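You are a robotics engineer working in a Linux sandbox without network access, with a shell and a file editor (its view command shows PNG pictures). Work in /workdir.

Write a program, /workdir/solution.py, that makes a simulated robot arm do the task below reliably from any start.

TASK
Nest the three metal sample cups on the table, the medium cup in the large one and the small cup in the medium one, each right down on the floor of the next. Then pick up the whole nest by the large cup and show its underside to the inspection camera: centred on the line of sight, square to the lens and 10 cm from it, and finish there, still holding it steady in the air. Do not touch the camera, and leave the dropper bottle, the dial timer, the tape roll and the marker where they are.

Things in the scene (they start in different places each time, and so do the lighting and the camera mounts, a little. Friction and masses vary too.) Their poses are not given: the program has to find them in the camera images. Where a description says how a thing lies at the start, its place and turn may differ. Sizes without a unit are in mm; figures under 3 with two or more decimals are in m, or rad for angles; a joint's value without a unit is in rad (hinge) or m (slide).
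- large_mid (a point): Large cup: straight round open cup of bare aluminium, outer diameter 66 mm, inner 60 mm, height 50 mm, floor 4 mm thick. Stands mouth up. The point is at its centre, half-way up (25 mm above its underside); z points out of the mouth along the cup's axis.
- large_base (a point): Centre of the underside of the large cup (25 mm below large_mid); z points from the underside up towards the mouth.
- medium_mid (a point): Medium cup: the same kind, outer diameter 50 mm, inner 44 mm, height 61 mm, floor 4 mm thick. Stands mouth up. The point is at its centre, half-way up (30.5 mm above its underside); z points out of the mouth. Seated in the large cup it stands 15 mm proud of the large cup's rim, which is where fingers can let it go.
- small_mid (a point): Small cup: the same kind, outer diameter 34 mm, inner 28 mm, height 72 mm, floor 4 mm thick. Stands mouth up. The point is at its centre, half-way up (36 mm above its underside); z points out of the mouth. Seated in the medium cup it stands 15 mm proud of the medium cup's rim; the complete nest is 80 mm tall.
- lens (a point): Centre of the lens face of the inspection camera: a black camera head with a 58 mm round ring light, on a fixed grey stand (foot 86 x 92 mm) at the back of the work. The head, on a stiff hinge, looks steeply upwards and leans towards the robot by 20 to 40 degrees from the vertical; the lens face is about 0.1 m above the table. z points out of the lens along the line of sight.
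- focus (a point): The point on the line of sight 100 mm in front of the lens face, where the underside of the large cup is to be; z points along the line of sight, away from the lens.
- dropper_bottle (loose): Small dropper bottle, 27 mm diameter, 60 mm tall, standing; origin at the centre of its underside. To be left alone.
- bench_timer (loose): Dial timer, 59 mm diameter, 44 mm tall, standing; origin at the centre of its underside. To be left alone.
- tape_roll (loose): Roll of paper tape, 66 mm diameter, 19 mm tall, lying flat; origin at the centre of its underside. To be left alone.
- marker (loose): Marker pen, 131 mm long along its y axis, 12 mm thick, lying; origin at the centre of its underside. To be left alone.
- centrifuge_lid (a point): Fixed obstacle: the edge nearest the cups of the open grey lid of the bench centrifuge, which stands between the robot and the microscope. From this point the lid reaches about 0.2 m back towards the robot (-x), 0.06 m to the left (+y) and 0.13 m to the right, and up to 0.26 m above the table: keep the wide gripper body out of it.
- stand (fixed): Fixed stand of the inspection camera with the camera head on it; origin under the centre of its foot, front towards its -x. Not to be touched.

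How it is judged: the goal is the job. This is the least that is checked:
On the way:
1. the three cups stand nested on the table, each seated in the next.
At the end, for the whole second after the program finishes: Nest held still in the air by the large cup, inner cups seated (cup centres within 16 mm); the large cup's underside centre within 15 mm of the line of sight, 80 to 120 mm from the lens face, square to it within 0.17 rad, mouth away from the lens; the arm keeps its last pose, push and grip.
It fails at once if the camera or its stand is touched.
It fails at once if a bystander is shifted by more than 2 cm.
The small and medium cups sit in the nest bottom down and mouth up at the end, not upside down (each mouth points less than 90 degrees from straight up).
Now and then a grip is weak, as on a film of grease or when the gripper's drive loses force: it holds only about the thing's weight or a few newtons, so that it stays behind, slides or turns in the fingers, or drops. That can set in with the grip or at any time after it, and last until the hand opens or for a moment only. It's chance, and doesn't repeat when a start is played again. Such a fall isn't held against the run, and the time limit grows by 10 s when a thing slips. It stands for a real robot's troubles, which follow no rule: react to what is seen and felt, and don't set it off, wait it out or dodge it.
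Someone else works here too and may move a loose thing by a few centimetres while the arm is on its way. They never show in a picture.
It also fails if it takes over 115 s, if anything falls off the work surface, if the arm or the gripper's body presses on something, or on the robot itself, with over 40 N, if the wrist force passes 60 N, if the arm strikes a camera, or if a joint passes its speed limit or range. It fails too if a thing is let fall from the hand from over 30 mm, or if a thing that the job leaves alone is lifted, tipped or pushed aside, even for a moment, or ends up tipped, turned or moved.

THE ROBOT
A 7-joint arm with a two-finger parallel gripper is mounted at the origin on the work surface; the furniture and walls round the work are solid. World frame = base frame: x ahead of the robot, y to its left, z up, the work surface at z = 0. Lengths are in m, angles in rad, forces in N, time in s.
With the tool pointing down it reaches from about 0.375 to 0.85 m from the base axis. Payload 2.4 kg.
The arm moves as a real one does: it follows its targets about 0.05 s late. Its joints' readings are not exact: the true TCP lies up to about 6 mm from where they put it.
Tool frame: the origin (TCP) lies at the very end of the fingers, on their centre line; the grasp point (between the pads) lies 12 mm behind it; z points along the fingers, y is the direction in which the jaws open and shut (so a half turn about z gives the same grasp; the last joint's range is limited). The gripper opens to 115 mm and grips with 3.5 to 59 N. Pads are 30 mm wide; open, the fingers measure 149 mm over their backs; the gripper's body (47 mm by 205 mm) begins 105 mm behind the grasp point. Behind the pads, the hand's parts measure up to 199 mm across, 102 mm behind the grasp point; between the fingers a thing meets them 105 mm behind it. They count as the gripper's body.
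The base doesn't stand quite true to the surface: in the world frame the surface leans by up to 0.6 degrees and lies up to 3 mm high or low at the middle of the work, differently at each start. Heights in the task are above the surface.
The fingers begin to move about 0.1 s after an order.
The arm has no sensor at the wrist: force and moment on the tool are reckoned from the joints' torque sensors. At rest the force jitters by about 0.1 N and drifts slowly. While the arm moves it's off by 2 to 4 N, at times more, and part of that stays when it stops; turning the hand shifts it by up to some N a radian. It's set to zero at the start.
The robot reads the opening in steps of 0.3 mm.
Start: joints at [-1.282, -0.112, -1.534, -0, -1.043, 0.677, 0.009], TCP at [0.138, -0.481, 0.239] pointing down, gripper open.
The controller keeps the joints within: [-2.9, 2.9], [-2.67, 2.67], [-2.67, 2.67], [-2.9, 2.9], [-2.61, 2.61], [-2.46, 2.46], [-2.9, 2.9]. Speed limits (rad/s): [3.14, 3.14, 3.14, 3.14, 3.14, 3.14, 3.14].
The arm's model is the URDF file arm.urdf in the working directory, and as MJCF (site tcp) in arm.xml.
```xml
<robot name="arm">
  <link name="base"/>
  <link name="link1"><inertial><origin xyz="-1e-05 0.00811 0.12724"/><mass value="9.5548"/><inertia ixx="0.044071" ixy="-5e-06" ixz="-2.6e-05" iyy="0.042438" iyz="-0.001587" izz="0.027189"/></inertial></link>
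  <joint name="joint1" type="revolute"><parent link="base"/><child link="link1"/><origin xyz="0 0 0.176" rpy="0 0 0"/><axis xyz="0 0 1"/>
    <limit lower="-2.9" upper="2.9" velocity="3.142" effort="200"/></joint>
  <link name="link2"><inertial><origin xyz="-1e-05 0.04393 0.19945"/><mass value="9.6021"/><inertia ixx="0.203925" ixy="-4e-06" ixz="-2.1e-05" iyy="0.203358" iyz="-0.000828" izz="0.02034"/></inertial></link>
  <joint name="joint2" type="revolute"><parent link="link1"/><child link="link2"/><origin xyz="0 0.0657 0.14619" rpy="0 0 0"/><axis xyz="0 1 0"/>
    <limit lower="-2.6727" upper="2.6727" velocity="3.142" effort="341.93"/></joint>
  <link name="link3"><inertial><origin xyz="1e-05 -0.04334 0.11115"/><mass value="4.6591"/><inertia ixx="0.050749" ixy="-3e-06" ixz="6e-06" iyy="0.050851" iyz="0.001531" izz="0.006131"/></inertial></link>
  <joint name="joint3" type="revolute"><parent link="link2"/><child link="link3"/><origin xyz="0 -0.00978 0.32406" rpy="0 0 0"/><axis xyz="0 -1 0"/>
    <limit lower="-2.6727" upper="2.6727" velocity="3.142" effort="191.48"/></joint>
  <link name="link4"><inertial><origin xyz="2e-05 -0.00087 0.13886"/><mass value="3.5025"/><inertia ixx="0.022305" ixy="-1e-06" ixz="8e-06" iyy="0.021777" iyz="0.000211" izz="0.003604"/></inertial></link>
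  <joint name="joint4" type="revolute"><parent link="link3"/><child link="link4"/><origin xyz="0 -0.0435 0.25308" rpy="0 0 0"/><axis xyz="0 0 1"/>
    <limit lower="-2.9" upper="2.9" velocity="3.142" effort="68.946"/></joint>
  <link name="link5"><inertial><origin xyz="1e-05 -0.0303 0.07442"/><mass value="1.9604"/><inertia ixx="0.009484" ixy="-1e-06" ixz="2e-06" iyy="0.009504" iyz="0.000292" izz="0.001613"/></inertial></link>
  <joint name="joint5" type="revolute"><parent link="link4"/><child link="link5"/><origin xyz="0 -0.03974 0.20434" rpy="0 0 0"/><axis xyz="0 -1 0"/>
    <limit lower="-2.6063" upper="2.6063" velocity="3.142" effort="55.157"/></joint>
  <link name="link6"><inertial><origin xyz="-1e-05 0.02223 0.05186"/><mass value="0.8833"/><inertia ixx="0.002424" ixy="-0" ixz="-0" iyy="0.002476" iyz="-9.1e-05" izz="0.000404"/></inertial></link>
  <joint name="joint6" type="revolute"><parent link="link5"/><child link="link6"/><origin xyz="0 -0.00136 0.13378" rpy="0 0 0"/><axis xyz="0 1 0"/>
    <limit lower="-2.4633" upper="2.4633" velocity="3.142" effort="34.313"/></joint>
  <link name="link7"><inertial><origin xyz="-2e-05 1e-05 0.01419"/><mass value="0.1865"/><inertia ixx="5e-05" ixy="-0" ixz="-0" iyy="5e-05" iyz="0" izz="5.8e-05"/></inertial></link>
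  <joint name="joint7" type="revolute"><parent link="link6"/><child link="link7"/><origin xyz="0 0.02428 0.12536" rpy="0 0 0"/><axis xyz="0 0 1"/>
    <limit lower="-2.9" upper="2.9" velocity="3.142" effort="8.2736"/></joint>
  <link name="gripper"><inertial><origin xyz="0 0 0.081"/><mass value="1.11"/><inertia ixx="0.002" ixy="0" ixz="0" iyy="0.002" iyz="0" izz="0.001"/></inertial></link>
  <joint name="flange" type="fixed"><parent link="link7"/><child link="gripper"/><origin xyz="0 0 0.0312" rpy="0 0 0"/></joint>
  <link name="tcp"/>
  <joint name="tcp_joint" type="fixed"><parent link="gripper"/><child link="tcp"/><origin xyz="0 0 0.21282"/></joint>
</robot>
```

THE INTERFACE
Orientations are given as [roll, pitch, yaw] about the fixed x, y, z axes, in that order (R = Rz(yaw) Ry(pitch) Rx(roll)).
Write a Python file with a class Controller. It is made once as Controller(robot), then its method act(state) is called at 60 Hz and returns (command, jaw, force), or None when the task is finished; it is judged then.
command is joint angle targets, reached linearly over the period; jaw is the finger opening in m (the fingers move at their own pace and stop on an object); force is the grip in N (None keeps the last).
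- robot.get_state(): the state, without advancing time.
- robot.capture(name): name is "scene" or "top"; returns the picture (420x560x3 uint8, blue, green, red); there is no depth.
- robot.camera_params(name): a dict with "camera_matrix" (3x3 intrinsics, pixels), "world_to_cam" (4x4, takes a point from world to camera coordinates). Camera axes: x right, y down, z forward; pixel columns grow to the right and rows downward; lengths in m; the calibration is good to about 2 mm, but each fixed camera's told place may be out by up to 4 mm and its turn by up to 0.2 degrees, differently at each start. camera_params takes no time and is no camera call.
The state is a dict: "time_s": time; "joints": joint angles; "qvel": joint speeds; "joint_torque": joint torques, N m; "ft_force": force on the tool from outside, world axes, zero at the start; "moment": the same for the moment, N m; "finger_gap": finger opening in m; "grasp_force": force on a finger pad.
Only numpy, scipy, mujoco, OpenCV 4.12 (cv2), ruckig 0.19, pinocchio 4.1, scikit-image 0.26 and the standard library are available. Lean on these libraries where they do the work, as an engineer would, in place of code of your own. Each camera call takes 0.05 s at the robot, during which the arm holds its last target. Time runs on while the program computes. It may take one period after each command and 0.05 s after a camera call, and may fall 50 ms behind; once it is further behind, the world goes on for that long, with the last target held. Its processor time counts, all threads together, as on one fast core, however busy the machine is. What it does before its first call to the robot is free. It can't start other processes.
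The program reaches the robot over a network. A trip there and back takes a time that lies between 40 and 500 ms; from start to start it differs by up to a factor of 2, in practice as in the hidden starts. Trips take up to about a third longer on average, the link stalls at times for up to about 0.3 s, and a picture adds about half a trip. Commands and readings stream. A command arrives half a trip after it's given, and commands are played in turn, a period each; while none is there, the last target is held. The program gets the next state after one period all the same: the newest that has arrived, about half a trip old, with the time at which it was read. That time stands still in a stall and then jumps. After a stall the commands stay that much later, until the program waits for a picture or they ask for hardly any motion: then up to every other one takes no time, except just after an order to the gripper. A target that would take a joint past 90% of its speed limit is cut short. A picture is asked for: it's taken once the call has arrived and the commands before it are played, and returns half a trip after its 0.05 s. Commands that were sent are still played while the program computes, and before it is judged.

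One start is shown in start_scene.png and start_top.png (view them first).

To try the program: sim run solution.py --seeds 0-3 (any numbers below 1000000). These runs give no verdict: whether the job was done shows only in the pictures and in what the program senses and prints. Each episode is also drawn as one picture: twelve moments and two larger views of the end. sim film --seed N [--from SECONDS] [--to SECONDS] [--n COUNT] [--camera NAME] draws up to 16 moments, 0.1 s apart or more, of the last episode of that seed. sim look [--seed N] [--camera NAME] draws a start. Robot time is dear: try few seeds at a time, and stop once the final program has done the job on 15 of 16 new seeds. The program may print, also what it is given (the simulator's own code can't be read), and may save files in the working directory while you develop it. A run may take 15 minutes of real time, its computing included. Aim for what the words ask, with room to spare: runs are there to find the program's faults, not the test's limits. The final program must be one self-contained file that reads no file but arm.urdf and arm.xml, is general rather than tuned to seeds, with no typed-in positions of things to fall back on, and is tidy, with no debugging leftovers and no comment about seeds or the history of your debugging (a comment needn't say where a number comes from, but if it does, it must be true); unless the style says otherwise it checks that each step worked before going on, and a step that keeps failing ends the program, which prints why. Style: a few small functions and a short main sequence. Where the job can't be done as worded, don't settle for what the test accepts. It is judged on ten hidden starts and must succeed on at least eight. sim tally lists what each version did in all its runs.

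View /workdir/start_scene.png

View /workdir/start_top.png

```bash
cd /workdir; ls -la; cat arm.xml; sim --help; nproc
```

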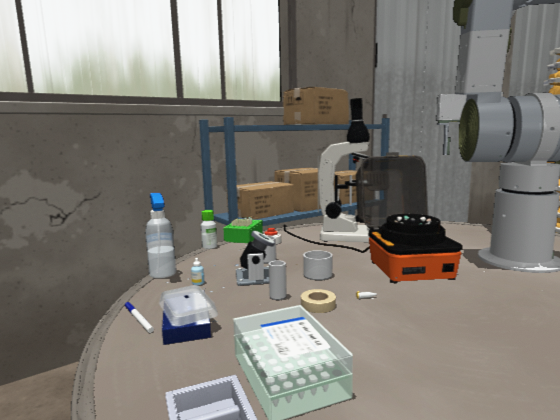

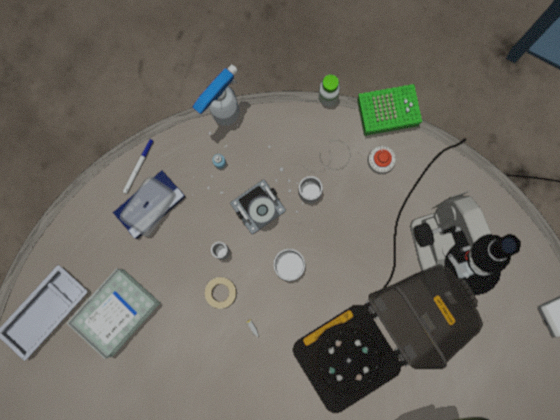

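```text
total 700
drwxr-xr-x  3 agent agent   4096 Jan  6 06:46 .
drwxr-xr-x 23 root  root    4096 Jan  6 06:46 ..
-rw-r--r--  1 agent agent   3492 Jan  1  1970 arm.urdf
-rw-r--r--  1 agent agent   2429 Jan  1  1970 arm.xml
drwxr-xr-x  2 agent agent   4096 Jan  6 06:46 pics
-rw-r--r--  1 agent agent 295415 Jan  1  1970 start_scene.png
-rw-r--r--  1 agent agent 393835 Jan  1  1970 start_top.png
<mujoco model="arm">
  <compiler angle="radian" eulerseq="XYZ"/>
  <worldbody>
    <body name="link1" pos="0 0 0.176" euler="0 0 0">
      <joint name="joint1" axis="0 0 1" range="-2.9 2.9" armature="3.41"/>
      <inertial pos="-1e-05 0.00811 0.12724" mass="9.5548" fullinertia="0.044071 0.042438 0.027189 -5e-06 -2.6e-05 -0.001587"/>
      <body name="link2" pos="0 0.0657 0.14619" euler="0 0 0">
        <joint name="joint2" axis="0 1 0" range="-2.6727 2.6727" armature="8.64"/>
        <inertial pos="-1e-05 0.04393 0.19945" mass="9.6021" fullinertia="0.203925 0.203358 0.02034 -4e-06 -2.1e-05 -0.000828"/>
        <body name="link3" pos="0 -0.00978 0.32406" euler="0 0 0">
          <joint name="joint3" axis="0 -1 0" range="-2.6727 2.6727" armature="3.05"/>
          <inertial pos="1e-05 -0.04334 0.11115" mass="4.6591" fullinertia="0.050749 0.050851 0.006131 -3e-06 6e-06 0.001531"/>
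          <body name="link4" pos="0 -0.0435 0.25308" euler="0 0 0">
            <joint name="joint4" axis="0 0 1" range="-2.9 2.9" armature="0.569"/>
            <inertial pos="2e-05 -0.00087 0.13886" mass="3.5025" fullinertia="0.022305 0.021777 0.003604 -1e-06 8e-06 0.000211"/>
            <body name="link5" pos="0 -0.03974 0.20434" euler="0 0 0">
              <joint name="joint5" axis="0 -1 0" range="-2.6063 2.6063" armature="0.381"/>
              <inertial pos="1e-05 -0.0303 0.07442" mass="1.9604" fullinertia="0.009484 0.009504 0.001613 -1e-06 2e-06 0.000292"/>
              <body name="link6" pos="0 -0.00136 0.13378" euler="0 0 0">
                <joint name="joint6" axis="0 1 0" range="-2.4633 2.4633" armature="0.202"/>
                <inertial pos="-1e-05 0.02223 0.05186" mass="0.8833" fullinertia="0.002424 0.002476 0.000404 -0 -0 -9.1e-05"/>
                <body name="link7" pos="0 0.02428 0.12536" euler="0 0 0">
                  <joint name="joint7" axis="0 0 1" range="-2.9 2.9" armature="0.0206"/>
                  <inertial pos="-2e-05 1e-05 0.01419" mass="0.1865" fullinertia="5e-05 5e-05 5.8e-05 -0 -0 0"/>
                  <body name="gripper" pos="0 0 0.0312" euler="0 0 0">
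                    <inertial pos="0 0 0.081" mass="1.11" diaginertia="0.002 0.002 0.001"/>
                    <site name="tcp" pos="0 0 0.21282"/>
                  </body>
                </body>
              </body>
            </body>
          </body>
        </body>
      </body>
    </body>
  </worldbody>
</mujoco>usage: sim [-h] {run,look,film,tally} ...

positional arguments:
  {run,look,film,tally}

options:
  -h, --help            show this help message and exit
4
```

```bash
cd /workdir; for c in run look film tally; do sim $c --help; done; cat arm.urdf | head -5; ls pics; sim look --seed 1; sim look --seed 2 --camera top; ls pics; python3 -V; python3 -c "import matplotlib"
```

```text
usage: sim run [-h] [--seeds SEEDS] [--film] program

positional arguments:
  program

options:
  -h, --help     show this help message and exit
  --seeds SEEDS
  --film
usage: sim look [-h] [--seed SEED] [--camera CAMERA]

options:
  -h, --help       show this help message and exit
  --seed SEED
  --camera CAMERA
usage: sim film [-h] [--seed SEED] [--from START] [--to STOP] [--n N]
                [--camera CAMERA]

options:
  -h, --help       show this help message and exit
  --seed SEED
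  --from START
  --to STOP
  --n N
  --camera CAMERA
usage: sim tally [-h] [program]

positional arguments:
  program

options:
  -h, --help  show this help message and exit
<robot name="arm">
  <link name="base"/>
  <link name="link1"><inertial><origin xyz="-1e-05 0.00811 0.12724"/><mass value="9.5548"/><inertia ixx="0.044071" ixy="-5e-06" ixz="-2.6e-05" iyy="0.042438" iyz="-0.001587" izz="0.027189"/></inertial></link>
  <joint name="joint1" type="revolute"><parent link="base"/><child link="link1"/><origin xyz="0 0 0.176" rpy="0 0 0"/><axis xyz="0 0 1"/>
    <limit lower="-2.9" upper="2.9" velocity="3.142" effort="200"/></joint>
picture: /workdir/pics/look_1.png
picture: /workdir/pics/look_2.png
look_1.png
look_2.png
Python 3.13.15
Traceback (most recent call last):
  File "<string>", line 1, in <module>
    import matplotlib
ModuleNotFoundError: No module named 'matplotlib'
```

View /workdir/pics/look_1.png

View /workdir/pics/look_2.png

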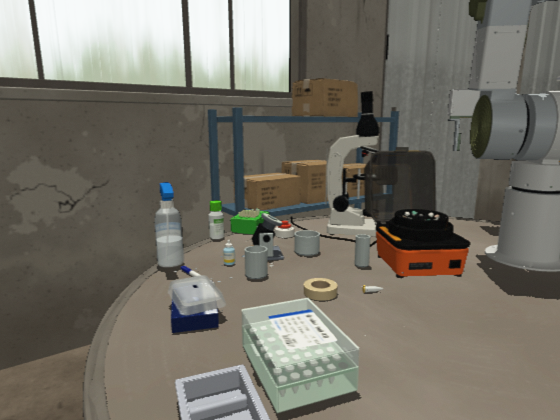

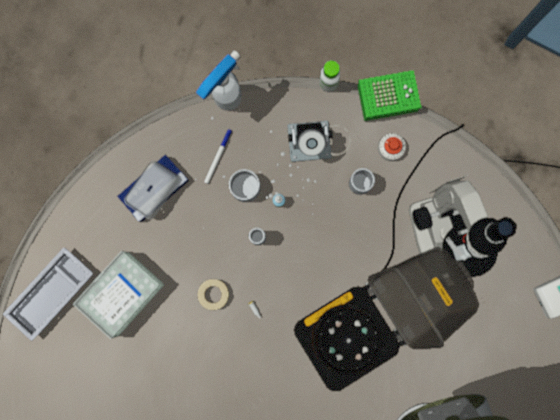

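```bash
cd /workdir; mkdir -p data; cat > grab.py <<'E'
import numpy as np, pickle, time, glob
class Controller:
    def __init__(s, robot):
        s.r=robot
    def act(s, st):
        d={'st':st}
        for n in ('top','scene'):
            d[n]=[]
            for i in range(3):
                d[n].append(s.r.capture(n)); print(n, s.r.get_state()['time_s'])
            d[n+'_p']=s.r.camera_params(n)
        k=len(glob.glob('/workdir/data/g*.pkl'))
        import hashlib
        h=hashlib.md5(d['top'][0].tobytes()).hexdigest()[:6]
        pickle.dump(d,open(f'/workdir/data/g_{h}.pkl','wb'))
        print(h, st, d['top_p'], d['scene_p'])
        return None
E
sim run grab.py --seeds 0-1; ls data pics
```

```text
seed 0: ran (3.44 s)
  peaks (forces smoothed over 0.04 s; joint_speed as a share of its limit): {'wrist_N': 0.14, 'joint_speed': 0.0}
  printed:
    top 0.2583
    top 0.6167
    top 0.9667
    scene 1.325
    scene 1.6833
    scene 2.0417
    27c7fb {'time_s': 0.0, 'joints': array([-1.28222762e+00, -1.06385295e-01, -1.53371702e+00,  1.43667732e-03,
           -1.04574825e+00,  6.76895882e-01,  8.82455660e-03]), 'qvel': array([-0.00458496, -0.00075335, -0.0007808 , -0.001425  ,  0.00206549,
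            0.00361816,  0.00074822]), 'joint_torque': array([-1.14566313e-01, -3.38945297e+01,  4.84880992e+01, -1.74745515e+00,
            2.92114022e+00,  2.77344221e-02,  2.07011521e-02]), 'ft_force': array([0., 0., 0.]), 'moment': array([-0.00179746, -0.00116266, -0.00270366]), 'grasp_force': 0.0, 'finger_gap': 0.115354} {'camera_matrix': array([[666.14847234,   0.        , 286.70448979],
           [  0.        , 666.14847234, 209.05782129],
           [  0.        ,   0.        ,   1.        ]]), 'world_to_cam': array([[ 0.00408058, -0.99998544, -0.00353228,  0.30325146],
           [-0.99387651, -0.00366556, -0.11043572,  0.53530466],
           [ 0.11042117,  0.00396129, -0.99387699,  1.39358622],
           [ 0.        ,  0.        ,  0.        ,  1.        ]])} {'camera_matrix': array([[384.65338931,   0.        , 281.16357745],
           [  0.        , 384.65338931, 210.55713832],
           [  0.        ,   0.        ,   1.        ]]), 'world_to_cam': array([[-0.91467798, -0.40329635, -0.02676284,  0.56377597],
           [-0.06380418,  0.20945808, -0.97573374,  0.10544741],
           [ 0.39911556, -0.89077458, -0.21731869,  0.96577146],
           [ 0.        ,  0.        ,  0.        ,  1.        ]])}
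seed 1: ran (3.06 s)
  peaks (forces smoothed over 0.04 s; joint_speed as a share of its limit): {'wrist_N': 1.22, 'joint_speed': 0.01}
  printed:
    top 0.2083
    top 0.5083
    top 0.7917
    scene 1.0917
    scene 1.3917
    scene 1.6833
    91674c {'time_s': 0.0, 'joints': array([-1.28222780e+00, -1.06711890e-01, -1.54422944e+00,  2.55834741e-04,
           -1.04538991e+00,  6.76808662e-01,  8.79286136e-03]), 'qvel': array([-0.00429567,  0.01932985, -0.02261379,  0.00578809, -0.00753923,
            0.00707421,  0.00135899]), 'joint_torque': array([ 2.36587750e-01, -3.37021036e+01,  3.91010702e+01, -4.25276274e+00,
            2.81644035e+00,  7.64285569e-02,  2.04327738e-02]), 'ft_force': array([0., 0., 0.]), 'moment': array([ 0.002668  , -0.00610427,  0.00180601]), 'grasp_force': 0.0, 'finger_gap': 0.115354} {'camera_matrix': array([[666.14847234,   0.        , 286.70448979],
           [  0.        , 666.14847234, 209.05782129],
           [  0.        ,   0.        ,   1.        ]]), 'world_to_cam': array([[-0.0192689 , -0.99978994,  0.00698443,  0.29448334],
           [-0.99679394,  0.01866763, -0.07780335,  0.49610772],
           [ 0.07765663, -0.00846123, -0.99694426,  1.40825258],
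           [ 0.        ,  0.        ,  0.        ,  1.        ]])} {'camera_matrix': array([[384.65338931,   0.        , 281.16357745],
           [  0.        , 384.65338931, 210.55713832],
           [  0.        ,   0.        ,   1.        ]]), 'world_to_cam': array([[-0.89892974, -0.43807481,  0.00397416,  0.61341031],
           [-0.10274772,  0.20200254, -0.97398043,  0.11592225],
           [ 0.4258735 , -0.87594831, -0.22659728,  0.95902424],
           [ 0.        ,  0.        ,  0.        ,  1.        ]])}
2 run
data:
g_27c7fb.pkl
g_91674c.pkl

pics:
look_1.png
look_2.png
```

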